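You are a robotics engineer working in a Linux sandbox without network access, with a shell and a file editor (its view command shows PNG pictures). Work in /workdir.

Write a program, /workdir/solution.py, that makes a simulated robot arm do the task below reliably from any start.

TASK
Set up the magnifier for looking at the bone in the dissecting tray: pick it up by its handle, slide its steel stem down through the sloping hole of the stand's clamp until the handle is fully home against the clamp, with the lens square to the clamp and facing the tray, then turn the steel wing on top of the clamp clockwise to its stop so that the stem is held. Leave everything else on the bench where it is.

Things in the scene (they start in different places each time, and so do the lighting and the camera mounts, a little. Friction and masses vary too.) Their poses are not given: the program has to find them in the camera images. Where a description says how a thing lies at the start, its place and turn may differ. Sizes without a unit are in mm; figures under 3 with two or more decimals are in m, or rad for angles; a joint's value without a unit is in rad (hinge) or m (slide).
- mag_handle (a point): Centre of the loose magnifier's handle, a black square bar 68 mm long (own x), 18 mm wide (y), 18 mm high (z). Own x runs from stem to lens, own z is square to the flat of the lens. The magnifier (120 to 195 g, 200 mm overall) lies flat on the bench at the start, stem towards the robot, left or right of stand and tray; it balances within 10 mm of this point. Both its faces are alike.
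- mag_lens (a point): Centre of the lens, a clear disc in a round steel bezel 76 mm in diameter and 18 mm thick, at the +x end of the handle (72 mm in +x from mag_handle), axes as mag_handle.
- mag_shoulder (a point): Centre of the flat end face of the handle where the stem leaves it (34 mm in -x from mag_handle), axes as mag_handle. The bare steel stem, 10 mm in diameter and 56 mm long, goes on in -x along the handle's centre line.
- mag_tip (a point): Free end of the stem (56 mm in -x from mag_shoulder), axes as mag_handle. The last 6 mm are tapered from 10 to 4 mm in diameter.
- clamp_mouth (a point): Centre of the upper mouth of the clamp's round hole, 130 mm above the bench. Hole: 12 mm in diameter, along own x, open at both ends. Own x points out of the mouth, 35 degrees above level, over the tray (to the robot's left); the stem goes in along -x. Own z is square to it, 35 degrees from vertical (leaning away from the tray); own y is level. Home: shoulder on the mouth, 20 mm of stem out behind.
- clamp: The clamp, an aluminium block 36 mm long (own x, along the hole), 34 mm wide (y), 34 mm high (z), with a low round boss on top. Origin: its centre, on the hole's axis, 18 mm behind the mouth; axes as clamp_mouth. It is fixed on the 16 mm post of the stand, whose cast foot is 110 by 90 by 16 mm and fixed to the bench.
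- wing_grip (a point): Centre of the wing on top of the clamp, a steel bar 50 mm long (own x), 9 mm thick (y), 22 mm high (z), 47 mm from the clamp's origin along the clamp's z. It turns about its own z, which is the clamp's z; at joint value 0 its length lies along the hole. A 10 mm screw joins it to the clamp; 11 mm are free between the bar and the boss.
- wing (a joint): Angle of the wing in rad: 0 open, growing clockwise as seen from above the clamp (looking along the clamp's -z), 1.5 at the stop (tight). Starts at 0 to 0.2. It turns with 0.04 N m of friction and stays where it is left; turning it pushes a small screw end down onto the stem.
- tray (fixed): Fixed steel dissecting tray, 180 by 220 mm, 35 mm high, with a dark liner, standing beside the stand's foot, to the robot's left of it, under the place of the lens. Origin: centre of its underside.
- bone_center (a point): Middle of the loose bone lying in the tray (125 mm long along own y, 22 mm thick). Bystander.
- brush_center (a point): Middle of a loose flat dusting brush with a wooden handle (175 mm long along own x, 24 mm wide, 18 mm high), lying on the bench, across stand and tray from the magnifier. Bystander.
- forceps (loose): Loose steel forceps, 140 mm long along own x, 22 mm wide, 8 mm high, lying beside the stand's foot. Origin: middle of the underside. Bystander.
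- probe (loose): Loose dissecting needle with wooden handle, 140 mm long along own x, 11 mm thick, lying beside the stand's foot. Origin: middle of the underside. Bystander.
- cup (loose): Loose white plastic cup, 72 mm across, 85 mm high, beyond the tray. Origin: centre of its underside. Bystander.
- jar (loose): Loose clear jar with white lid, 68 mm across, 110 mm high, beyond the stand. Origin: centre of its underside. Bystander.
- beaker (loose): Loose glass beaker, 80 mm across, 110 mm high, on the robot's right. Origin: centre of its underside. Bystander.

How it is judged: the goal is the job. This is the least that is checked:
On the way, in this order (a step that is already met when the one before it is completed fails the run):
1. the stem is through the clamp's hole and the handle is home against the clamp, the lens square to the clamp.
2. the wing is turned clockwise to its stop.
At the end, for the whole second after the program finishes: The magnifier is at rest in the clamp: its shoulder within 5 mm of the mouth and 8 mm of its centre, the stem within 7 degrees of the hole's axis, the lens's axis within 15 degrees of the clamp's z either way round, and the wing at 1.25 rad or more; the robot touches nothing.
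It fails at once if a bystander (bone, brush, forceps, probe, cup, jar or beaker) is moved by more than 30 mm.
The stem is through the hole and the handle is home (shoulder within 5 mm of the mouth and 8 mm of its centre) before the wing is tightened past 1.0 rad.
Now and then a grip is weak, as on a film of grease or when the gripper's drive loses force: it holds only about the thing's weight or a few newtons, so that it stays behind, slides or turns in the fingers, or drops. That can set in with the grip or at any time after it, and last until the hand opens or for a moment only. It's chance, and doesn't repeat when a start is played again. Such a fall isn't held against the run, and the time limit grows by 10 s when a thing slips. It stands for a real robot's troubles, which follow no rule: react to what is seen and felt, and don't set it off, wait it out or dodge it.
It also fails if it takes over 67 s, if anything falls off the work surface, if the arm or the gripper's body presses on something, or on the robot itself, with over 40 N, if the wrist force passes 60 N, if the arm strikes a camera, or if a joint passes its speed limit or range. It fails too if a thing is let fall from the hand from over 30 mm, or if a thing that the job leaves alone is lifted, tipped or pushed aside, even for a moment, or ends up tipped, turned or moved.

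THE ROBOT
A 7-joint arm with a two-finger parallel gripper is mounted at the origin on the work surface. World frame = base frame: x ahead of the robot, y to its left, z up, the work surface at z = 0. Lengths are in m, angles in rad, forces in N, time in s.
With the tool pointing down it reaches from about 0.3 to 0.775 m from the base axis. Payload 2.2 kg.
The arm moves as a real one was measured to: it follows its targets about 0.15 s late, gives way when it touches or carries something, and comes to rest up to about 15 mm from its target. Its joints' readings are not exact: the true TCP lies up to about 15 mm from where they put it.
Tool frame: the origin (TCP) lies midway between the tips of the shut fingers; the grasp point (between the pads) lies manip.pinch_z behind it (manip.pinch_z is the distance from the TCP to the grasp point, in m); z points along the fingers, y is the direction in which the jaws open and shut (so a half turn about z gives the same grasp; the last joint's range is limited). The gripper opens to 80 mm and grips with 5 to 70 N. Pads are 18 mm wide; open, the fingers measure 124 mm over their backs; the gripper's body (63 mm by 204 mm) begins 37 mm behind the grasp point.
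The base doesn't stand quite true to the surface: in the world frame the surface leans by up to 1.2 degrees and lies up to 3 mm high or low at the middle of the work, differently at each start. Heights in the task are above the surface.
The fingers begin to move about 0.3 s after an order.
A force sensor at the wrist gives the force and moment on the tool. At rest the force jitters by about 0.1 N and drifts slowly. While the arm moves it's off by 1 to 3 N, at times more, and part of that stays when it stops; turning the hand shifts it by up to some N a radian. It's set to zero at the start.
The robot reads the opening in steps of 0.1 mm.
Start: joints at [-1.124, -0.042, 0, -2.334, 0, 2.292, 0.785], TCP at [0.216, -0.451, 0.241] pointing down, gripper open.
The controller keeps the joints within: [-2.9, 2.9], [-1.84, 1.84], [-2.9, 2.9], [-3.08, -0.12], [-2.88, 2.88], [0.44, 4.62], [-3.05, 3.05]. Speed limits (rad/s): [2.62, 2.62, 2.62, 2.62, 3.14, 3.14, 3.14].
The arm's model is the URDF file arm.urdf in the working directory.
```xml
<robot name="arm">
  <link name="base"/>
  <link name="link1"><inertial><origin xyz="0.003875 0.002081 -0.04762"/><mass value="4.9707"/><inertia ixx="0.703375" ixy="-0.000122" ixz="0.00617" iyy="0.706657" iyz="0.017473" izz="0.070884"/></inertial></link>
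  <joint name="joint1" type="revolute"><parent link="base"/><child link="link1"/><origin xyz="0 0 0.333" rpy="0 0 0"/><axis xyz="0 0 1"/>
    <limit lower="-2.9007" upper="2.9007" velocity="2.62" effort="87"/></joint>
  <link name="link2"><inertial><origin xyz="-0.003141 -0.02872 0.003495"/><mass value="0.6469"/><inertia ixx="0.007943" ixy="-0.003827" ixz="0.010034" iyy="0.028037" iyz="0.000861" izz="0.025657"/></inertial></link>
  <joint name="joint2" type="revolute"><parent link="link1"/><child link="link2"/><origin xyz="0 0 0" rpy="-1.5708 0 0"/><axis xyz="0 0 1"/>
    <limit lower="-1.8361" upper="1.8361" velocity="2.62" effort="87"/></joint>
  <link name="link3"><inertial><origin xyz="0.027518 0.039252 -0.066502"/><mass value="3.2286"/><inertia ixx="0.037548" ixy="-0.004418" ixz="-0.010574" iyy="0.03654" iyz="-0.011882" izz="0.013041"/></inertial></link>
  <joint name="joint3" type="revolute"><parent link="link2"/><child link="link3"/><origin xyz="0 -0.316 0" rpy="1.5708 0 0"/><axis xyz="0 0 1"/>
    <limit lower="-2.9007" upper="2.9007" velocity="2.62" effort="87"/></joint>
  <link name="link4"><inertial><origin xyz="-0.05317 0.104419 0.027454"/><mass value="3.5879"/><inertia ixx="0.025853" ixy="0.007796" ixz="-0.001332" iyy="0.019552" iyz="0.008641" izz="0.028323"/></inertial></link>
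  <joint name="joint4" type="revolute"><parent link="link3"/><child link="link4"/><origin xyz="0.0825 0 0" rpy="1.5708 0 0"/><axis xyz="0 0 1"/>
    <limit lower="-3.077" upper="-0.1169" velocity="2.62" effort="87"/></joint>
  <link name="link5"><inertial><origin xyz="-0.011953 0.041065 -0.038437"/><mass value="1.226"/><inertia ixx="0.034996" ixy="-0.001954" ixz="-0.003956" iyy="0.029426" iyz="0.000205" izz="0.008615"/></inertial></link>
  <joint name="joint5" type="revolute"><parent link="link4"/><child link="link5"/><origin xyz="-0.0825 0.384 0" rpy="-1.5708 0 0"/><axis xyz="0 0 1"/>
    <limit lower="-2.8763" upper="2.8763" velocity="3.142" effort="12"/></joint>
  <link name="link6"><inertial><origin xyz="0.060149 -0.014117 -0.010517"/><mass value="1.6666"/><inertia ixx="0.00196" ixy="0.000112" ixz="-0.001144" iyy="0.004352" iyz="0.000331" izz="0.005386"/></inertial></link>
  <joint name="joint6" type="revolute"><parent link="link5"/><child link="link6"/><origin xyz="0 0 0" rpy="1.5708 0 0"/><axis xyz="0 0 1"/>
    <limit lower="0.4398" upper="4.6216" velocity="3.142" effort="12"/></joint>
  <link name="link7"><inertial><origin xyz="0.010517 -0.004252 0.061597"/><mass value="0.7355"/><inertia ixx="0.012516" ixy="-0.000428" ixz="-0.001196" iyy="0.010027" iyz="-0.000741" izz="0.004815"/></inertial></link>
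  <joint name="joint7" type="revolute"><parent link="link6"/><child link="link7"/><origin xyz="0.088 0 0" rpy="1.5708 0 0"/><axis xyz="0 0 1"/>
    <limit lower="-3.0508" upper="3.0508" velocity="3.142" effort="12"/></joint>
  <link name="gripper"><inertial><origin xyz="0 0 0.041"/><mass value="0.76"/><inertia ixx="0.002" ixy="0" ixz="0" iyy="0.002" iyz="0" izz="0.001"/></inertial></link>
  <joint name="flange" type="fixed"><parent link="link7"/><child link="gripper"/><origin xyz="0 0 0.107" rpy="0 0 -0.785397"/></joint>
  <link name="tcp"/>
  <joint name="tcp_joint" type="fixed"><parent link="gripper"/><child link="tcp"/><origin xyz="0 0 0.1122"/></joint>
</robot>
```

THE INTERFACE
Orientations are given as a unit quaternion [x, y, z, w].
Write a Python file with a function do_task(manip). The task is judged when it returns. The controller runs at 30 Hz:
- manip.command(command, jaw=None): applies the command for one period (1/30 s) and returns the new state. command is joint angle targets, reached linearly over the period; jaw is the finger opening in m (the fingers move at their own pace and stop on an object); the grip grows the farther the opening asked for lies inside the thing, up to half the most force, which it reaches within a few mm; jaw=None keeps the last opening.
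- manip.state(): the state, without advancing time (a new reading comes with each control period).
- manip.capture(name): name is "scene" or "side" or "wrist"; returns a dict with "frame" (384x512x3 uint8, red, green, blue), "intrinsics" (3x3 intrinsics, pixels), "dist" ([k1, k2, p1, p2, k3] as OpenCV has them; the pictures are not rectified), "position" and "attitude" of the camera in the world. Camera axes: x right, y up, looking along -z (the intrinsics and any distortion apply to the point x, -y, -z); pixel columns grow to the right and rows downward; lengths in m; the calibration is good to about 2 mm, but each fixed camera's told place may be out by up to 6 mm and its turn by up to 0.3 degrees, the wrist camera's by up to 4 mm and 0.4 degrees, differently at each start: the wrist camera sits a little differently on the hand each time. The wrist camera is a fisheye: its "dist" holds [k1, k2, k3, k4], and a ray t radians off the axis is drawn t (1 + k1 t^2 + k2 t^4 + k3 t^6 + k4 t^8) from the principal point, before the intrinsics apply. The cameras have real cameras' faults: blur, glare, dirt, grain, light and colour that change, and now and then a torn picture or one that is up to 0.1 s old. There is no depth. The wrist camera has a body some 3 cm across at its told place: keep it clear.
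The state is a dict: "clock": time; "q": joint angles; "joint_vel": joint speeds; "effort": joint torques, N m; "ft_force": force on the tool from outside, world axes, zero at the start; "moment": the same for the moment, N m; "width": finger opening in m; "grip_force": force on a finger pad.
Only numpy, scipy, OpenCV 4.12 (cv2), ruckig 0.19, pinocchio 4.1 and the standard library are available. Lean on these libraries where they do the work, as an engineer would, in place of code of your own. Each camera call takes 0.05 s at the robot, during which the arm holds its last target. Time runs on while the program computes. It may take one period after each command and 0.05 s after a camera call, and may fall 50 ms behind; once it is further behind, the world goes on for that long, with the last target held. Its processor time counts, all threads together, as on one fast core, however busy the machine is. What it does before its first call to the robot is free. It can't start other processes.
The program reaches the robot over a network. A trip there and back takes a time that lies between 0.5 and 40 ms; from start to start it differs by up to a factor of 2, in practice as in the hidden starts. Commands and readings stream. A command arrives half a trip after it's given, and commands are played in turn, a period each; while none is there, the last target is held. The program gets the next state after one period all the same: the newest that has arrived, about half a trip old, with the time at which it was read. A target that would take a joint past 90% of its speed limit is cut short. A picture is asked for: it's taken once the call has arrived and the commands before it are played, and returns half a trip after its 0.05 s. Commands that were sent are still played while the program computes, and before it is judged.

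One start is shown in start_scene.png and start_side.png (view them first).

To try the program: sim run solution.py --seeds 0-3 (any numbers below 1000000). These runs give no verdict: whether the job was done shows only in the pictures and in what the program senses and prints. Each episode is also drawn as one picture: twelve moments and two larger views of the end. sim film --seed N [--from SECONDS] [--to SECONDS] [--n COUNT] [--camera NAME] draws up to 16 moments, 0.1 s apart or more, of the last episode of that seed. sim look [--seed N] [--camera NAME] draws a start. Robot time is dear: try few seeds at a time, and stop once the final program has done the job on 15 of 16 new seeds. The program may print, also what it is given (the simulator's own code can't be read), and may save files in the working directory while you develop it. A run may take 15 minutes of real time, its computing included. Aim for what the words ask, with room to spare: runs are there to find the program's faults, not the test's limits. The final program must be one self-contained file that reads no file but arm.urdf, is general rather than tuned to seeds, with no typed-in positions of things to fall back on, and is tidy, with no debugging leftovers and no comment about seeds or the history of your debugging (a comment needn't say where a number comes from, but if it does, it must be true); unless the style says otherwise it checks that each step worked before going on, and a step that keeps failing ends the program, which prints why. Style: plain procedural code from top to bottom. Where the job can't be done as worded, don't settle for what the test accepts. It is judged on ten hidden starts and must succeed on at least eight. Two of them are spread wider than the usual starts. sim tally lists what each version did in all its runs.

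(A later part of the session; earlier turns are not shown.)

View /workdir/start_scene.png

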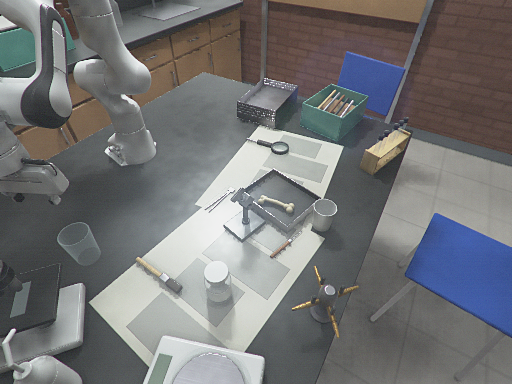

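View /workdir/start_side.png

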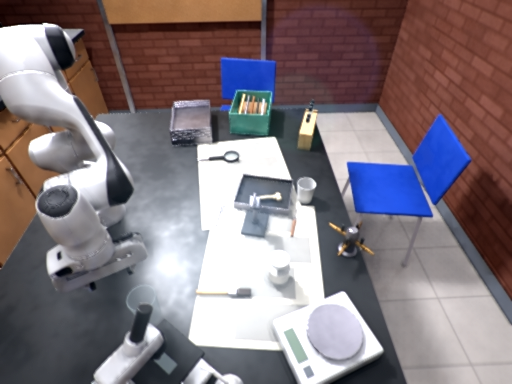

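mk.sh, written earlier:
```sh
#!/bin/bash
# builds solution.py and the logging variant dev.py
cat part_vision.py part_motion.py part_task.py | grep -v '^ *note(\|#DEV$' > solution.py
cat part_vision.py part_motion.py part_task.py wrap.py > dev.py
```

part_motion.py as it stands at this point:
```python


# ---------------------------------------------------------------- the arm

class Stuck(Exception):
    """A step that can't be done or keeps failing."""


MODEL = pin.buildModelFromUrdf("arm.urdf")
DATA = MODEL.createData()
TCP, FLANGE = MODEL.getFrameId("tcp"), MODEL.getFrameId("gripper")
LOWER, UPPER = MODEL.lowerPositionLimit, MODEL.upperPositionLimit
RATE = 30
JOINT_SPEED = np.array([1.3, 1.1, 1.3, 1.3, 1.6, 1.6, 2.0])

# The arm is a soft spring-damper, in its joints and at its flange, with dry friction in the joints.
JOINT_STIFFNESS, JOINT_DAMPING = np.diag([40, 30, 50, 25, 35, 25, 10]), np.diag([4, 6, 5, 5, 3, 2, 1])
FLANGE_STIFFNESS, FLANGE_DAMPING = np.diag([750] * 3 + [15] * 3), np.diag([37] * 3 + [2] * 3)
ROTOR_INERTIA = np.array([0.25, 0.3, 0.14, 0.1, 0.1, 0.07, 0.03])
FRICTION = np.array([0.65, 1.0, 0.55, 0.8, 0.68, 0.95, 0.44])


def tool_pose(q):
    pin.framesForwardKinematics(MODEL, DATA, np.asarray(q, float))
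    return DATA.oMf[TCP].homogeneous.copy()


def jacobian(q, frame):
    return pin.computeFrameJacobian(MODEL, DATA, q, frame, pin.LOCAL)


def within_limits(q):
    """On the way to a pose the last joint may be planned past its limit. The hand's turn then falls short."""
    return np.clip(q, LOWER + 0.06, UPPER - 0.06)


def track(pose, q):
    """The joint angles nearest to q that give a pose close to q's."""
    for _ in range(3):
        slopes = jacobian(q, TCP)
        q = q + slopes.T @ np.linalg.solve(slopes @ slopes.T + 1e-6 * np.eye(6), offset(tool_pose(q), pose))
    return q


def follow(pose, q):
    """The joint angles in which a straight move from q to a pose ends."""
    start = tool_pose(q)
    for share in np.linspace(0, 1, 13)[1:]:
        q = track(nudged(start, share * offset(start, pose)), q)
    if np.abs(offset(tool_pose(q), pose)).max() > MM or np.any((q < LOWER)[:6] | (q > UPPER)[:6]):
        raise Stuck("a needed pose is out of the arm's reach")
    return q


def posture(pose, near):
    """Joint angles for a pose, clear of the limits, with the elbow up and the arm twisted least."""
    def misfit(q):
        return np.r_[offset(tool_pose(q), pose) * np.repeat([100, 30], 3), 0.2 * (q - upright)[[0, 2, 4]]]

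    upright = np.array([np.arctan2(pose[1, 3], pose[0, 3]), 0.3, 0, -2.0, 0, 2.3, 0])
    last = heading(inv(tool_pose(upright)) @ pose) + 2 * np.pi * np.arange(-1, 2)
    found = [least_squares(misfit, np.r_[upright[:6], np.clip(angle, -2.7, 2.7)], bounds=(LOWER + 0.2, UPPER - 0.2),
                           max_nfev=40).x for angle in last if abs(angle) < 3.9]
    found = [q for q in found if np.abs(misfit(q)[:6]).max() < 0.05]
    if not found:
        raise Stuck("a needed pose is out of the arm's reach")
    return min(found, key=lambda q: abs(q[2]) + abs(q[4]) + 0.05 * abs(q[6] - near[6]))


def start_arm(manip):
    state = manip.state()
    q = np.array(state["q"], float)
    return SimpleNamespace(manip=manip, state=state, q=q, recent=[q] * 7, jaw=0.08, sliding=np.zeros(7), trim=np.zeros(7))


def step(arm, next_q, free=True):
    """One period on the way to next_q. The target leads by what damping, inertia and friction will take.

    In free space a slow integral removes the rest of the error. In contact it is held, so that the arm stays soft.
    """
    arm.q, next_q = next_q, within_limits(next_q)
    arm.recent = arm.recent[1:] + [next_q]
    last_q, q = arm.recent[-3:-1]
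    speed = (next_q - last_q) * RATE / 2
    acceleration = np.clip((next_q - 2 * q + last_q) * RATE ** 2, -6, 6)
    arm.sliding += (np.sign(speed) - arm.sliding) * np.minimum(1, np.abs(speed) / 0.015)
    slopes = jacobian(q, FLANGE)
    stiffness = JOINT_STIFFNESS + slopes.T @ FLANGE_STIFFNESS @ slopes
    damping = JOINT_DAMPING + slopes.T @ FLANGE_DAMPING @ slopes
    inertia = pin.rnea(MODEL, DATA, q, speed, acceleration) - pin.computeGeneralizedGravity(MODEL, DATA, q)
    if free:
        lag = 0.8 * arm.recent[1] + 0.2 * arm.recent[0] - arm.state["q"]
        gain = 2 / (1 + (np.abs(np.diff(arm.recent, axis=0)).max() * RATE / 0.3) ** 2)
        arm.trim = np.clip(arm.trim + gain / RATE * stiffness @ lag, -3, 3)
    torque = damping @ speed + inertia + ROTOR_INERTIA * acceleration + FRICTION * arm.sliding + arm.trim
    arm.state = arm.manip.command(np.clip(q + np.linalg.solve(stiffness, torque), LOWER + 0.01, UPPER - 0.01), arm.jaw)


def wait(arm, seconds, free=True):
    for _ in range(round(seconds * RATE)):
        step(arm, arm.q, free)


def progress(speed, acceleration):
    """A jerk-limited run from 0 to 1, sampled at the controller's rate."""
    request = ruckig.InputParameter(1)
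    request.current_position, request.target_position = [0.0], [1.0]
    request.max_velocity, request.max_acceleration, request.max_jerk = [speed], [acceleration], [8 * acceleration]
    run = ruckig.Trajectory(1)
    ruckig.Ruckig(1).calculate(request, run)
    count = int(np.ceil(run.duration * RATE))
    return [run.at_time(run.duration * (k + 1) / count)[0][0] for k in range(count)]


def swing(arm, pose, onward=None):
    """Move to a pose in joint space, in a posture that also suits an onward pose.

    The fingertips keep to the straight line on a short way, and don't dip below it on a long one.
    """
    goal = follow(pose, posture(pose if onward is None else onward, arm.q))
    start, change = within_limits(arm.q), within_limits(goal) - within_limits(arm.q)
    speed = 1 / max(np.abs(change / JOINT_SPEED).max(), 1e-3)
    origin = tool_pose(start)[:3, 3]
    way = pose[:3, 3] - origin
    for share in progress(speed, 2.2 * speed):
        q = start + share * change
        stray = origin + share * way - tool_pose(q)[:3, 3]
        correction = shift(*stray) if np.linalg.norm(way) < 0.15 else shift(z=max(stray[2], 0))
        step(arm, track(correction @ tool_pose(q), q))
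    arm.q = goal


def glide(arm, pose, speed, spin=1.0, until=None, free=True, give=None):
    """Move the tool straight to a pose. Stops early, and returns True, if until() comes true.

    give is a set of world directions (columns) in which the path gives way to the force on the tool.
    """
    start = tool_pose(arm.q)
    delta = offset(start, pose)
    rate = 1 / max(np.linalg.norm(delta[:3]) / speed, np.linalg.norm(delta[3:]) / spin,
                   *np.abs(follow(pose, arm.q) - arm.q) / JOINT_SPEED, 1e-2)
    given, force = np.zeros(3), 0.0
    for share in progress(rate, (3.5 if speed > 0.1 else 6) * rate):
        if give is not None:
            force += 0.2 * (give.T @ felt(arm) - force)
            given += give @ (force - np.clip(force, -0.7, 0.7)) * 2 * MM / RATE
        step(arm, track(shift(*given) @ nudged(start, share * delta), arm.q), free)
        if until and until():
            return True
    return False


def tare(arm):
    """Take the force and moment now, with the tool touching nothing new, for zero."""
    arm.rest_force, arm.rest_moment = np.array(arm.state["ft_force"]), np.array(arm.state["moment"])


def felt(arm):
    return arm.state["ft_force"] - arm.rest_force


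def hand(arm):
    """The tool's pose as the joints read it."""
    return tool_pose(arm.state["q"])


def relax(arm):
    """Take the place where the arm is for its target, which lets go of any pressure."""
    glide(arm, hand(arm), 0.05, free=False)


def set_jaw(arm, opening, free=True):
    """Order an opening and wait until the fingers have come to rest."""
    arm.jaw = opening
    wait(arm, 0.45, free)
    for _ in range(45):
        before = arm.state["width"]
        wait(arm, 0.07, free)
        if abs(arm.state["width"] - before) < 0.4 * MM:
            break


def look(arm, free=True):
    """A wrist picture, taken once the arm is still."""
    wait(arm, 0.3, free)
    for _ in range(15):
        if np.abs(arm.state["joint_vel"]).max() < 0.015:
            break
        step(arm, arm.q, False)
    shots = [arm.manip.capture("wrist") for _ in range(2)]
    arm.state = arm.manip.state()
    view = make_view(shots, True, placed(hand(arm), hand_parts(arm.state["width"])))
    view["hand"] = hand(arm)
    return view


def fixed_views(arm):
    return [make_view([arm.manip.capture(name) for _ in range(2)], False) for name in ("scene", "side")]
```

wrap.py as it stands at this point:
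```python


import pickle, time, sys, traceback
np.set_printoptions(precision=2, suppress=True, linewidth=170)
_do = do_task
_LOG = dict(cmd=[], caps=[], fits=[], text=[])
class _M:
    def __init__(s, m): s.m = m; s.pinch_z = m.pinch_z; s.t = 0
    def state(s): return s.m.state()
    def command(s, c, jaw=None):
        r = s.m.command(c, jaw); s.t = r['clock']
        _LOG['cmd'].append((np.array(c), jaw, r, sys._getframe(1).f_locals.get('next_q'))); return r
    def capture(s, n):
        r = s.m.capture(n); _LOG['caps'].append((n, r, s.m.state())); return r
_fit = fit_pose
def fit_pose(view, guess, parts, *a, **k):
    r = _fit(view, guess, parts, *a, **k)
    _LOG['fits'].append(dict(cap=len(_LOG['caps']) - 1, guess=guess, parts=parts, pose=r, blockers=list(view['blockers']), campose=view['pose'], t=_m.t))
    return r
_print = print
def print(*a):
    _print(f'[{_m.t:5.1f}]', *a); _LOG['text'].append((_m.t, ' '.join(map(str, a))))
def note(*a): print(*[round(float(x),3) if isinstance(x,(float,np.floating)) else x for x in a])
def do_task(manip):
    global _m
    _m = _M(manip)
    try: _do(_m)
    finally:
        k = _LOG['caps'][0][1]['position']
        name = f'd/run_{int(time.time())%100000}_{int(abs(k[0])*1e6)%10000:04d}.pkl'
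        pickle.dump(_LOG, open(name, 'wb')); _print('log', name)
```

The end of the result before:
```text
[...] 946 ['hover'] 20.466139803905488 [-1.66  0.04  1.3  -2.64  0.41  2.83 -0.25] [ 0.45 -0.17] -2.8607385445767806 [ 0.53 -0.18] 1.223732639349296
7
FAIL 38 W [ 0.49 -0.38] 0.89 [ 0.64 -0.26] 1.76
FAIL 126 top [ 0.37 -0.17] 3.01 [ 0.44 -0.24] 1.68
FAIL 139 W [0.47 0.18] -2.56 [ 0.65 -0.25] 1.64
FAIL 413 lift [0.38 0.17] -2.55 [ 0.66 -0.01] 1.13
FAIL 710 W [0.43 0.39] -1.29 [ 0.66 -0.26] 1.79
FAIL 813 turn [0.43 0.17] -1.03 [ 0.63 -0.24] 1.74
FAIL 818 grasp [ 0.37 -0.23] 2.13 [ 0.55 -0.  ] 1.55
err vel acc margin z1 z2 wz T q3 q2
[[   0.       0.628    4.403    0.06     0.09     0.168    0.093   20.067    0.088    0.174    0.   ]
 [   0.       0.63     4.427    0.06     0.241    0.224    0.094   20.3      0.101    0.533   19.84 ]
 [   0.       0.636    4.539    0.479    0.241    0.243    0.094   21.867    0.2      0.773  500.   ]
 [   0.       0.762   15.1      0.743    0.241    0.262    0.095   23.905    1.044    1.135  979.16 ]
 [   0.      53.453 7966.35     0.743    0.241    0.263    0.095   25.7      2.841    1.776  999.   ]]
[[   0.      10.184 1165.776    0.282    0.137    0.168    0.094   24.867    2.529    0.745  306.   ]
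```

```bash
cd /workdir; python3 - <<'EOF'
s=open('part_motion.py').read()
s=s.replace('''    arm.recent = arm.recent[1:] + [next_q]
''','''    if np.abs(next_q - arm.recent[-1]).max() * RATE > 2.5:
        raise Stuck("the arm can't follow the path")
    arm.recent = arm.recent[1:] + [next_q]
''')
open('part_motion.py','w').write(s)
s=open('wrap.py').read()
s=s.replace('''        r = s.m.command(c, jaw);''','''        for f in FAULTS:   # dict(look=n, delay=s, jaw=m, dur=s)
            if sum(x[0] == 'wrist' for x in _LOG['caps']) >= 2 * f['look'] and 't0' not in f and jaw == 0: f['t0'] = s.t + f['delay']
            if 't0' in f and s.t > f['t0'] and not f.get('over'):
                if jaw != 0 or s.t > f['t0'] + f['dur']: f['over'] = True
                else:
                    jaw = f['jaw']
                    if not f.get('said'): f['said'] = True; print('INJECT', f)
        r = s.m.command(c, jaw);''').replace("_do = do_task","_do = do_task\nFAULTS = []")
open('wrap.py','w').write(s)
EOF
./mk.sh
cat > inj.sh <<'EOF'
#!/bin/bash
# inj.sh name seed faults
(cat dev.py; echo "FAULTS = $3") > inj_$1.py; sim run inj_$1.py --seeds $2 | grep -v ' held ' > out_$1.txt
EOF
chmod +x inj.sh
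./inj.sh a 16,20 "[]" ; cat out_a.txt
./inj.sh b 21 "[dict(look=2,delay=2.2,jaw=0.03,dur=0.6)]"; cat out_b.txt
./inj.sh c 22 "[dict(look=4,delay=0.0,jaw=0.03,dur=0.6)]"; cat out_c.txt
```

```text
seed 16: ran (32.93 s, 1.22 s of it while the program computed)
  peaks (forces smoothed over 0.04 s; joint_speed as a share of its limit): {'wrist_N': 15.65, 'joint_speed': 0.64}
  printed:
    [  0.0] rough [ 0.42 -0.22  0.01] 0.733 0.602 [ 0.55 -0.05  0.13] 1.309 0.58
    [  3.5] lying [  3.11 -10.02   4.66  -1.    -1.79 -54.91] 0.328
    [  5.7] touch [ 0.95 -0.73 -4.52  0.27  0.3   0.76]
    [ 11.4] stand [  7.22  -9.22  11.64 -10.67  15.33  21.04] [0.56, 0.22, 0.6, 0.51]
    [ 13.4] hole [ 1.02  2.88  0.88 -0.02 -0.32  0.03] [0.36, 0.27]
    [ 16.5] enter False 23.574 [ 0.42  0.47 -0.29] [-23.57   0.38  -0.04  -0.09  -0.53   0.05]
    [ 18.5] push True [37.31  1.99 -8.38] [-1.5  12.53 11.57]
    [ 20.0] depth 57.887
    [ 23.5] confirm [-11.85   5.82  -0.13   8.19  15.56   0.14] [-0.51  0.25  0.29 -1.66 -3.26  1.39] 0.749
    [ 28.7] wing True 1.523 0.01 [-0.64  0.02  2.24] [ 3.45  2.42 -6.97]
    [ 31.4] The magnifier is home and the wing is tight.
    log d/run_24234_3856.pkl
seed 20: ran (32.91 s, 1.19 s of it while the program computed)
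  peaks (forces smoothed over 0.04 s; joint_speed as a share of its limit): {'wrist_N': 17.61, 'joint_speed': 0.65}
  printed:
    [  0.0] rough [ 0.43 -0.36  0.01] 0.314 0.663 [ 0.57 -0.21  0.13] 1.414 0.542
    [  3.6] lying [  1.7  -11.69   5.18  -1.56  -3.89 -56.43] 0.445
    [  5.7] touch [ 1.06 -0.5  -5.08 -0.21 -0.02  0.41]
    [ 11.6] stand [ -2.22  -4.39  14.15 -25.44  29.48   7.46] [0.53, 0.26, 0.6, 0.38]
    [ 13.5] hole [ 2.87  1.84  0.49 -0.   -0.22  0.17] [0.44, 0.35]
    [ 16.5] enter False 23.829 [ 0.02  0.14 -0.31] [-23.83   0.81   0.63   0.01   5.03  -2.15]
    [ 18.5] push True [37.76  0.34 -7.46] [-5.24 13.84 11.07]
    [ 20.0] depth 56.775
    [ 23.4] confirm [-5.74  6.16 -0.2  -2.52 13.58 -6.21] [-2.45 -0.27  0.46 -1.45 -3.91 -1.46] 0.711
    [ 28.7] wing True 1.524 0.01 [-0.51  0.95  1.74] [ 1.44 -0.41 -6.99]
    [ 31.4] The magnifier is home and the wing is tight.
    log d/run_24233_3621.pkl
seed 16 drawn, picture: /workdir/pics/film_39_16.png
seed 20 drawn, picture: /workdir/pics/film_39_20.png
2 run
seed 21: ran (17.17 s, 0.82 s of it while the program computed)
  peaks (forces smoothed over 0.04 s; joint_speed as a share of its limit): {'wrist_N': 7.39, 'joint_speed': 0.64}
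  printed:
    [  0.0] rough [0.5  0.34 0.01] 0.314 0.574 [ 0.56 -0.08  0.13] 1.466 0.498
    [  4.0] lying [ 12.56   3.07   6.54   0.48  -2.07 -65.58] 0.488
    [  6.3] touch [-1.41 -0.87  2.93  4.67 -1.35  1.82]
    [ 11.2] INJECT {'look': 2, 'delay': 2.2, 'jaw': 0.03, 'dur': 0.6, 't0': 11.1833, 'said': True}
    [ 13.6] The magnifier has dropped.
    [ 15.1] search [0.74 0.26 0.01] -0.628 0.421
    [ 15.1] Stopped: a needed pose is out of the arm's reach.
    log d/run_24268_5834.pkl
seed 21 drawn, picture: /workdir/pics/film_40_21.png
1 run
seed 22: ran (48.96 s, 1.88 s of it while the program computed)
  peaks (forces smoothed over 0.04 s; joint_speed as a share of its limit): {'wrist_N': 41.87, 'joint_speed': 0.64}
  printed:
    [  0.0] rough [0.44 0.31 0.01] 0.524 0.622 [ 0.63 -0.03  0.13] 1.518 0.507
    [  4.2] lying [15.88 -4.74  1.62 -1.66 -3.5  -6.18] 0.513
    [  6.5] touch [-0.57 -1.07  0.34  2.41  0.01  1.97]
    [ 13.9] stand [  7.83 -14.54   3.16 -26.7   37.25 -29.11] [0.56, 0.42, 0.23, 0.35]
    [ 16.0] hole [ 1.64  0.8   0.09 -0.09 -0.18 -0.01] [0.42, 0.12]
    [ 16.4] INJECT {'look': 4, 'delay': 0.0, 'jaw': 0.03, 'dur': 0.6, 't0': 16.0083, 'said': True}
    [ 19.0] enter False 0.0 [ 0.27  0.21 -0.19] None
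    [ 19.0] The tip missed the hole or the handle slipped.
    [ 20.0] The magnifier has dropped.
    [ 21.9] search [0.71 0.21 0.01] -3.142 0.29
    [ 25.2] lying [25.66 12.39 -1.28  0.04 -0.38  5.5 ] 0.215
    [ 25.2] propped [26.73 13.15  4.    0.47 -5.13 18.36] 0.218
    [ 27.2] touch [  7.51  -0.18 -19.4   -2.58   5.21  -4.32]
    [ 28.9] The magnifier didn't come up properly.
    [ 30.9] lying [ 17.11  -3.24  -0.85  -0.23  -1.03 -25.74] 0.221
    [ 30.9] propped [ 48.17  -4.9   14.56   6.09 -82.47 -24.78] 0.302
    [ 32.9] touch [  6.    -0.09 -18.4   -1.25   4.63   0.7 ]
    [ 34.5] The magnifier didn't come up properly.
    [ 36.8] lying [40.53 -2.42 -0.14 -0.6  -0.58 -1.67] 0.221
    [ 36.8] propped [ 43.04  -8.67   3.71   3.79  -4.12 -91.71] 0.234
    [ 38.8] touch [ 16.7   -1.14 -33.56  10.75  26.52  -8.29]
    [ 40.7] The magnifier didn't come up properly.
    [ 43.0] lying [-19.62  -0.8   -3.43  -0.14   2.32   1.53] 0.253
    [ 43.0] propped [-18.79  -0.93  -2.36  -0.52  29.34  -1.95] 0.252
    [ 45.0] touch [  4.61  -0.27 -22.57   5.57   0.09  12.44]
    [ 46.6] The magnifier didn't come up properly.
    [ 47.6] Stopped: the magnifier could not be brought into the clamp.
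    log d/run_24347_0659.pkl
seed 22 drawn, picture: /workdir/pics/film_41_22.png
1 run
```

```bash
cd /workdir && cat part_vision.py
```

```bash
cd /workdir && cat part_motion.py; cat mk.sh inj.sh wrap.py
```

```bash
cd /workdir && cat part_task.py
```

View /workdir/pics/film_41_22.png

View /workdir/pics/film_40_21.png

```text
from collections import namedtuple
from types import SimpleNamespace

import cv2
import numpy as np
import pinocchio as pin
import ruckig
from scipy import fft, ndimage
from scipy.optimize import least_squares
from scipy.spatial.transform import Rotation

cv2.setNumThreads(1)
MM = 1e-3
DEG = np.pi / 180


# ---------------------------------------------------------------- frames

def shift(x=0.0, y=0.0, z=0.0):
    pose = np.eye(4)
    pose[:3, 3] = x, y, z
    return pose


def turn(axis, angle):
    pose = np.eye(4)
    pose[:3, :3] = Rotation.from_euler(axis, angle).as_matrix()
    return pose


def carry(pose, points):
    return points @ pose[:3, :3].T + pose[:3, 3]


def nudged(pose, delta):
    """The pose moved by delta = (shift, rotation vector), both in its own axes."""
    return pose @ pin.SE3(pin.exp3(np.array(delta[3:], float)), np.array(delta[:3], float)).homogeneous


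def offset(pose, other):
    """The delta that takes pose to other."""
    between = inv(pose) @ other
    return np.r_[between[:3, 3], pin.log3(between[:3, :3])]


def heading(pose):
    return np.arctan2(pose[1, 0], pose[0, 0])


inv = np.linalg.inv
POINT_DOWN = turn("y", np.pi)


# ---------------------------------------------------------------- shapes of the things
# Round parts have their axis along their own z. The dark parts have a rounding, the radius of their edges:
# of these only the silhouette is looked for, dark inside. The weight says how densely a part's edges are sampled.
Part = namedtuple("Part", "kind pose half rounding weight")


def box(pose, length, width, height, rounding=0, weight=1):
    return Part("box", pose, (np.array([length, width, height]) / 2 - rounding) * MM, rounding * MM, weight)


def rod(pose, diameter, length, rounding=0, weight=1):
    return Part("rod", pose, (np.array([diameter, diameter, length]) / 2 - rounding) * MM, rounding * MM, weight)


def circle(pose, diameter, rounding=0, weight=1):
    """A round opening."""
    return Part("circle", pose, np.array([diameter / 2 + rounding] * 2 + [0]) * MM, rounding * MM, weight)


def border(pose, length, rounding=0, weight=1):
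    """A line along own y. If it has a rounding, its +x side is the dark one."""
    return Part("border", pose, np.array([0, length, 0]) / 2 * MM, rounding * MM, weight)


def placed(pose, parts):
    return [part._replace(pose=pose @ part.pose) for part in parts]


Z_TO_X = turn("y", 90 * DEG)
SHOULDER = shift(x=-34 * MM)
TIP = shift(x=-90 * MM)
HANDLE = [box(shift(), 68, 18, 18, rounding=3, weight=0.7), border(shift(-33.5 * MM, 0, 5 * MM), 14, rounding=0.5, weight=3)]
STEM = [rod(shift(x=-59 * MM) @ Z_TO_X, 10, 50, weight=0.5), border(shift(-90.3 * MM), 3, weight=6),
        *[border(shift(-87 * MM, side * 3.5 * MM) @ turn("z", -side * 63.4 * DEG), 6.5, weight=4) for side in (-1, 1)]]
LENS = [rod(shift(x=72 * MM), 75, 8, rounding=3.5, weight=0.7), circle(shift(72 * MM, 0, 0.6 * MM), 60, rounding=3.5, weight=0.7)]
BEZEL = [circle(shift(x=72 * MM), 74), circle(shift(72 * MM, 0, MM), 63)]    # the lens, bright or dark, in the air
MAGNIFIER = HANDLE + STEM + LENS

# The stand's parts are given in the frame of the clamp's mouth.
FLOOR = turn("y", 35 * DEG) @ shift(z=-130 * MM)    # level, on the bench under the mouth
WING_HUB = shift(-18 * MM, 0, 47 * MM)
FOOT_X, TRAY_X = -20 * MM, 150 * MM                 # the centres of foot and tray along the floor's x
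# The hole, dark under its upper rim, and the lower side of the glint on the face's top edge.
FACE_MARKS = [circle(Z_TO_X, 12, weight=2), border(shift(z=5 * MM) @ Z_TO_X, 7, rounding=0.01, weight=4),
              border(shift(z=15.5 * MM) @ Z_TO_X, 30, rounding=0.01, weight=2)]
FACE_EDGES = [border(turn("x", side * 90 * DEG) @ shift(z=-16.8 * MM), 32, weight=1.5) for side in (-1, 0, 1)]
CLAMP = [box(shift(x=-18 * MM), 35.8, 33.8, 33.8, weight=1.4)]
FOOT = [box(FLOOR @ shift(FOOT_X, 0, 8 * MM), 110, 90, 16, rounding=3, weight=0.7)]
OPEN_WING = [box(WING_HUB @ turn("z", -0.1), 48, 7.5, 20.5)]


def hand_parts(width):
    """Generous boxes round the gripper's body and fingers, in the tool frame."""
    fingers = [box(shift(0, side * (width / 2 + 14 * MM), -24 * MM), 24, 30, 52) for side in (-1, 1)]
    return fingers + [box(shift(z=-78 * MM), 40, 210, 66)]


def edges(part, eye, spacing):
    """Points on the edges and the silhouette of a part seen from eye, and their tangents."""
    kind, pose, half = part[:3]
    points, tangents = [], []

    def line(start, end):
        length = np.linalg.norm(end - start)
        count = max(2, int(length / spacing))
        points.append(start + np.outer((np.arange(count) + 1) / (count + 1), end - start))
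        tangents.append(np.tile((end - start) / length, (count, 1)))

    def ring(radius, z):
        a = np.linspace(0, 2 * np.pi, max(8, int(2 * np.pi * radius / spacing)), endpoint=False)
        points.append(np.c_[radius * np.cos(a), radius * np.sin(a), np.full_like(a, z)])
        tangents.append(np.c_[-np.sin(a), np.cos(a), np.zeros_like(a)])

    if kind == "box":
        corners = np.array([[-1, -1, 1], [1, -1, 1], [1, 1, 1], [-1, 1, 1]]) * half
        for a, b in zip(corners, np.roll(corners, 1, axis=0)):
            line(a, b)
            line(a * [1, 1, -1], b * [1, 1, -1])
            line(a, a * [1, 1, -1])
    elif kind == "circle":
        ring(half[0], 0)
    elif kind == "border":
        line(-half, half)
    else:
        x, y, _ = carry(inv(pose), eye)
        graze = np.arccos(min(1.0, half[0] / np.hypot(x, y)))
        for a in np.arctan2(y, x) + np.array([-graze, graze]):
            out = np.array([np.cos(a), np.sin(a), 0])
            line(out * half[0] - [0, 0, half[2]], out * half[0] + [0, 0, half[2]])
        if half[0] > half[2]:
            ring(half[0], -half[2])
            ring(half[0], half[2])
    return carry(pose, np.vstack(points)), np.vstack(tangents) @ pose[:3, :3].T


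def hidden(points, eye, parts):
    """Which of the points lie behind one of the solid parts."""
    behind = np.zeros(len(points), bool)
    for kind, pose, half, *_ in parts:
        if kind not in ("box", "rod"):
            continue
        to_own = inv(pose)
        origin = carry(to_own, eye)
        ray = carry(to_own, points) - origin + 1e-12
        half = half - 0.3 * MM
        low, high = np.sort([(-half - origin) / ray, (half - origin) / ray], axis=0)
        if kind == "rod":
            a = (ray[:, :2] ** 2).sum(1)
            b = ray[:, :2] @ origin[:2]
            root = np.sqrt(np.maximum(b * b - a * (origin[:2] @ origin[:2] - half[0] ** 2), 0))
            low[:, 0], high[:, 0] = (-b - root) / a, (-b + root) / a
        enter, leave = low.max(1), high.min(1)
        behind |= (enter < leave) & (enter < 1) & (leave > 0)
    return behind


# ---------------------------------------------------------------- pictures

def make_view(shots, fisheye, blockers=()):
    """One grey picture from several shots of a still scene, with its camera."""
    shot = shots[-1]
    grey = np.mean([cv2.cvtColor(s["frame"], cv2.COLOR_RGB2GRAY) for s in shots], axis=0, dtype=np.float32)
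    pose = shift(*shot["position"])
    pose[:3, :3] = Rotation.from_quat(shot["attitude"]).as_matrix() @ np.diag([1, -1, -1])
    return {"image": grey, "slopes": gradient(grey, 0.7), "pose": pose, "fisheye": fisheye, "blockers": list(blockers),
            "intrinsics": np.array(shot["intrinsics"], float), "dist": np.array(shot["dist"], float)}


def project(view, points):
    """Pixels of world points, their derivatives by the points, and which are in the picture."""
    local = carry(inv(view["pose"]), points)
    ahead = local[:, 2] > (0.2 if view["fisheye"] else 0.6) * np.linalg.norm(local, axis=1)
    local[~ahead] = 0, 0, 1
    lens = np.zeros(3), np.zeros(3), view["intrinsics"], view["dist"]
    if view["fisheye"]:
        pixels, slopes = cv2.fisheye.projectPoints(local[None], *lens)
        slopes = slopes[:, 11:14]
    else:
        pixels, slopes = cv2.projectPoints(local, *lens)
        slopes = slopes[:, 3:6]
    pixels = pixels.reshape(-1, 2)
    inside = ahead & np.all((pixels > 3) & (pixels < np.array(view["image"].shape[::-1]) - 4), axis=1)
    return pixels, slopes.reshape(-1, 2, 3) @ view["pose"][:3, :3].T, inside


def gradient(image, blur):
    """The picture's slopes along columns and rows, relative to the brightness round about."""
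    smooth = cv2.GaussianBlur(image, (0, 0), blur)
    gain = 60 / (cv2.GaussianBlur(image, (0, 0), 2 + 2 * blur) + 20)
    return gain * cv2.Scharr(smooth, -1, 1, 0, scale=1 / 32), gain * cv2.Scharr(smooth, -1, 0, 1, scale=1 / 32)


def sample(image, pixels):
    return cv2.remap(image, pixels.astype(np.float32), None, cv2.INTER_LINEAR, borderMode=cv2.BORDER_REPLICATE)


# ---------------------------------------------------------------- searching the bench for an outline

CELL = 4 * MM
MAP_CORNER = np.array([0.10, -0.72])
MAP_SHAPE = (360, 216)    # rows run along y, columns along x


def edge_map(view, height):
    """The picture laid flat on a level plane: its edge directions as complex numbers of size below 1."""
    rows, columns = MAP_SHAPE
    y, x = (np.mgrid[:rows // 4, :columns // 4] * 4 + 1.5) * CELL
    points = np.c_[x.ravel() + MAP_CORNER[0], y.ravel() + MAP_CORNER[1], np.full(x.size, height)]
    pixels, _, seen = project(view, points)
    seen &= ~hidden(points, view["pose"][:3, 3], view["blockers"])
    pixels = cv2.resize(pixels.reshape(*x.shape, 2), (columns, rows))
    seen = cv2.resize(seen.reshape(x.shape).astype(np.float32), (columns, rows)) > 0.99
    gx, gy = gradient(sample(cv2.GaussianBlur(view["image"], (0, 0), 0.6), pixels), 0.7)
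    return seen * (gx + 1j * gy) / (np.hypot(gx, gy) + 3)


def outline_spectra(points, normals, yaws):
    """Spectra of an outline (complex points and normals) turned to each of the yaws."""
    stamps = np.zeros((len(yaws), *MAP_SHAPE), np.complex64)
    for stamp, yaw in zip(stamps, yaws):
        cells = points * np.exp(1j * yaw) / CELL
        at = np.round(cells.imag).astype(int), np.round(cells.real).astype(int)
        np.add.at(stamp, at, normals(yaw) / len(points))
    return np.conj(fft.fft2(stamps))


def rectangle(centre, length, width):
    """Points round a rectangle and their outward normals, as complex numbers."""
    along = np.arange(-length / 2, length / 2, 2 * MM) + MM
    across = np.arange(-width / 2, width / 2, 2 * MM) + MM
    sides = [(along + 0.5j * width, 1j), (along - 0.5j * width, -1j),
             (1j * across + length / 2, 1), (1j * across - length / 2, -1)]
    return centre + np.concatenate([p for p, _ in sides]), np.concatenate([np.full(len(p), n, complex) for p, n in sides])


def magnifier_outline():
    points, normals = rectangle(0, 68 * MM, 18 * MM)
    keep = normals.real < 0.5
    around = np.exp(2j * np.pi * np.arange(80) / 80)
    return (np.r_[points[keep], 72 * MM + 39 * MM * around, 72 * MM + 29 * MM * around],
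            np.r_[normals[keep], around, -around])


MAGNIFIER_YAWS = np.arange(-180, 180, 6) * DEG
STAND_YAWS = np.arange(39, 142, 3) * DEG
MAGNIFIER_POINTS, MAGNIFIER_NORMALS = magnifier_outline()
FOOT_POINTS, FOOT_NORMALS = rectangle(FOOT_X, 110 * MM, 90 * MM)
TRAY_POINTS, TRAY_NORMALS = rectangle(TRAY_X, 180 * MM, 220 * MM)
MAGNIFIER_SPECTRA = outline_spectra(MAGNIFIER_POINTS, lambda yaw: MAGNIFIER_NORMALS * np.exp(1j * yaw), MAGNIFIER_YAWS)
FOOT_SPECTRA = outline_spectra(FOOT_POINTS, lambda yaw: FOOT_NORMALS * np.exp(1j * yaw), STAND_YAWS)
TRAY_SPECTRA = outline_spectra(TRAY_POINTS, lambda yaw: (TRAY_NORMALS * np.exp(1j * yaw)) ** 2, STAND_YAWS)


def match(field, spectra):
    return fft.ifft2(fft.fft2(field.astype(np.complex64)) * spectra).real


def best_place(scores, yaws):
    k, row, column = np.unravel_index(scores.argmax(), scores.shape)
    return shift(*(MAP_CORNER + CELL * np.array([column, row]))) @ turn("z", yaws[k]), scores.max()


def widen(scores, cells):
    """Scores made tolerant to a shift of some cells, still highest where they were."""
    window = np.ones((2 * cells + 1, 2 * cells + 1), np.uint8)
    return 0.9 * np.array([cv2.dilate(layer, window) for layer in scores]) + 0.1 * scores


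def spot_magnifier(views):
    """Rough pose of the magnifier lying flat, and a score."""
    scores = sum(widen(match(edge_map(view, 12 * MM), MAGNIFIER_SPECTRA), 2) for view in views)
    pose, score = best_place(scores / len(views), MAGNIFIER_YAWS)
    return pose @ shift(z=9 * MM), score


def spot_stand(views):
    """Rough pose of the clamp's mouth, and a score: a dark foot with the tray somewhere beside it."""
    foot = sum(widen(match(edge_map(view, 12 * MM), FOOT_SPECTRA), 2) for view in views)
    tray = sum(widen(match(edge_map(view, 33 * MM) ** 2, TRAY_SPECTRA), 2) for view in views)
    tray = widen(ndimage.maximum_filter1d(tray, 3, axis=0), 5)
    pose, score = best_place((foot + tray) / (2 * len(views)), STAND_YAWS)
    return pose @ inv(FLOOR), score


# ---------------------------------------------------------------- fitting a shape to the edges in pictures

RANDOM = np.random.default_rng(0)


def visible_edges(view, pose, parts, step):
    """Pixels about step apart on the visible edges: place, normal, motion with the pose, and whether dark inside.

    Of a dark part only the silhouette counts, and its normals point outwards.
    """
    eye = view["pose"][:3, 3]
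    own_eye = carry(inv(pose), eye)
    found = []
    for part in parts:
        pixel_size = np.linalg.norm(part.pose[:3, 3] - own_eye) / view["intrinsics"][0, 0]
        own, tangents = edges(part, own_eye, step * pixel_size / part.weight)
        if part.rounding:
            aside = np.cross(tangents, own - own_eye)
            aside /= np.linalg.norm(aside, axis=1, keepdims=True)
            if part.kind == "circle":
                outward = np.sign(((part.pose[:3, 3] - own) * aside).sum(1))
            elif part.kind == "border":
                outward = -np.sign(aside @ part.pose[:3, 0])
            else:
                outward = np.subtract(*[hidden(2 * (own + s * MM * aside) - own_eye, own_eye, [part]) * 1 for s in (-1, 1)])
            own = (own + part.rounding * aside * outward[:, None])[outward != 0]
            tangents = (tangents * outward[:, None])[outward != 0]
        found.append((own, tangents, np.full(len(own), part.rounding > 0)))
    own, tangents, dark = (np.concatenate(column) for column in zip(*found))
    points = carry(pose, own)
    pixels, slopes, seen = project(view, points)
    seen &= ~hidden(own, own_eye, parts) & ~hidden(points, eye, view["blockers"])
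    own, slopes = own[seen], slopes[seen] @ pose[:3, :3]
    along = np.einsum("nij,nj->ni", slopes, tangents[seen])
    normals = along[:, ::-1] * [1, -1] / (np.linalg.norm(along, axis=1, keepdims=True) + 1e-9)
    return pixels[seen], normals, np.concatenate([slopes, np.cross(own[:, None], slopes)], axis=2), dark[seen]


def edge_field(view, blur):
    """Edge directions: plain, and with doubled angles so that dark on light and light on dark count alike."""
    if blur not in view:
        gx, gy = gradient(view["image"], blur)
        square = gx * gx + gy * gy
        plain, doubled = 1 / np.sqrt(square + (12 / blur) ** 2), 1 / (square + (3 / blur) ** 2)
        view[blur] = cv2.merge([gx * plain, gy * plain, (gx * gx - gy * gy) * doubled, 2 * gx * gy * doubled])
    return view[blur]


def agreement(field, pixels, normals, dark):
    """How well the picture's edges run along the shape's, up to 1, for each row of pixels."""
    x, y = normals.T
    wanted = np.c_[x * dark, y * dark, (x * x - y * y) * ~dark, 2 * x * y * ~dark].astype(np.float32)
    return sample(field, pixels).reshape(len(pixels), -1) @ wanted.ravel() / len(normals)


def support(view, pose, parts, among=()):
    """How much of the parts' visible edges the picture bears out, up to 1."""
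    field = edge_field(view, 1.0)
    pixels, normals, _, dark = visible_edges({**view, "blockers": view["blockers"] + placed(pose, among)}, pose, parts, 2)
    return float(agreement(field, pixels[None], normals, dark)[0]) if len(pixels) > 5 else 0.0


def search_pose(view, guess, parts, spread):
    """The best pose about a guess that is good to spread (the standard deviations of its six components).

    Many random poses are tried on a blurred picture. The most promising ones then climb, on ever sharper pictures.
    """
    def rate(deltas, blur):
        moved = (deltas.reshape(-1, 6).astype(np.float32) @ motion).reshape(-1, *pixels.shape) + pixels
        fit = agreement(edge_field(view, blur), moved, normals, dark).reshape(deltas.shape[:-1])
        return fit - 0.003 * (((deltas + start) / spread) ** 2).sum(-1)

    pose = guess
    for tries, climbers, blurs in ((8000, 40, (2.5, 2.5, 2.5, 1.6, 1.6, 1.6, 1.6)), (1500, 10, (1.6, 1.6, 1.0, 1.0, 1.0, 1.0))):
        pixels, normals, motion, dark = visible_edges(view, pose, parts, 5 if pose is guess else 3.5)
        if len(pixels) < 8:
            break
        # Scatters that move the edges by about a pixel in each direction, or by the spread where that is less.
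        stiffness = np.einsum("ni,nij->nj", normals, motion)
        stiffness = stiffness.T @ stiffness / len(pixels)
        scatter = lambda reach: np.linalg.cholesky(inv(stiffness / reach ** 2 + np.diag(spread ** -2))).T
        pixels, motion, start = pixels.astype(np.float32), motion.reshape(-1, 6).T.astype(np.float32), offset(guess, pose)
        deltas = RANDOM.normal(size=(tries, 6)) @ (np.diag(1.2 * spread) if pose is guess else scatter(1.5))
        deltas = deltas[np.argsort(rate(deltas, blurs[0]))[-climbers:]]
        for blur in blurs:
            trials = deltas[:, None] + RANDOM.normal(size=(climbers, 50, 6)) @ scatter(0.4 * blur)
            trials[:, 0] = deltas
            scores = rate(trials, blur)
            deltas = trials[np.arange(climbers), scores.argmax(1)]
        pose = nudged(pose, deltas[scores.max(1).argmax()])
    return pose


def edge_misses(view, pose, parts, reach):
    """How far the picture's nearest strong edge lies from each edge pixel, with weights and derivatives."""
    pixels, normals, motion, dark = visible_edges(view, pose, parts, 2.5)
    if len(pixels) == 0:
        return np.zeros(0), np.zeros(0), np.zeros((0, 6))
    steps = np.arange(-reach, reach + 0.01, 0.25)
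    across = pixels[:, None] + steps[:, None] * normals[:, None]
    along = (normals[:, ::-1] * [1, -1])[:, None]
    gx, gy = view["slopes"]
    slope = sum(sample(gx, across + k * along) * normals[:, :1] + sample(gy, across + k * along) * normals[:, 1:]
                for k in (-1, 0, 1)) / 3
    slope = np.where(dark[:, None], np.maximum(slope, 0), np.abs(slope))
    strength = slope / (slope + np.where(dark[:, None], 6, 2.5))
    peaks = (slope == ndimage.maximum_filter1d(slope, 5, axis=1)) * strength
    peaks[:, [0, -1]] = 0
    best = (peaks * np.exp(-(steps / reach) ** 2)).argmax(1)
    return steps[best], peaks[np.arange(len(best)), best] ** 2, np.einsum("ni,nij->nj", normals, motion)


def refine_pose(views, pose, parts, guess, spread):
    """Robust Gauss-Newton fit to a fraction of a pixel, held to the guess where the edges say little."""
    for reach in (3.0, 2.0, 2.0):
        misses, weights, slopes = (np.concatenate(c) for c in zip(*[edge_misses(v, pose, parts, reach) for v in views]))
        start, delta = offset(guess, pose), np.zeros(6)
        for _ in range(4):
            trust = 0.2 * weights / (1 + ((misses - slopes @ delta) / (reach / 3)) ** 2)
            delta = np.linalg.solve(slopes.T * trust @ slopes + np.diag(spread ** -2),
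                                    slopes.T @ (trust * misses) - start / spread ** 2)
        pose = nudged(pose, delta)
    return pose


def fit_pose(view, guess, parts, spread_mm, spread_deg, earlier=()):
    """The pose of the parts in the view, given a guess and its spread.

    Earlier views in which the parts stand in the same place before the camera count as well.
    """
    spread = np.r_[np.ones(3) * spread_mm * MM, np.ones(3) * spread_deg * DEG]
    views = [view, *earlier]
    pooled = {**view, **{blur: sum(edge_field(v, blur) for v in views) / len(views) for blur in (2.5, 1.6, 1.0)}}
    return refine_pose(views, search_pose(pooled, guess, parts, spread), parts, guess, spread)


def blocked(view, parts):
    return {**view, "blockers": view["blockers"] + parts}


def in_frame(view, origin):
    """The same view with its camera given in another frame."""
    return {**view, "pose": inv(origin) @ view["pose"], "blockers": placed(inv(origin), view["blockers"])}
```

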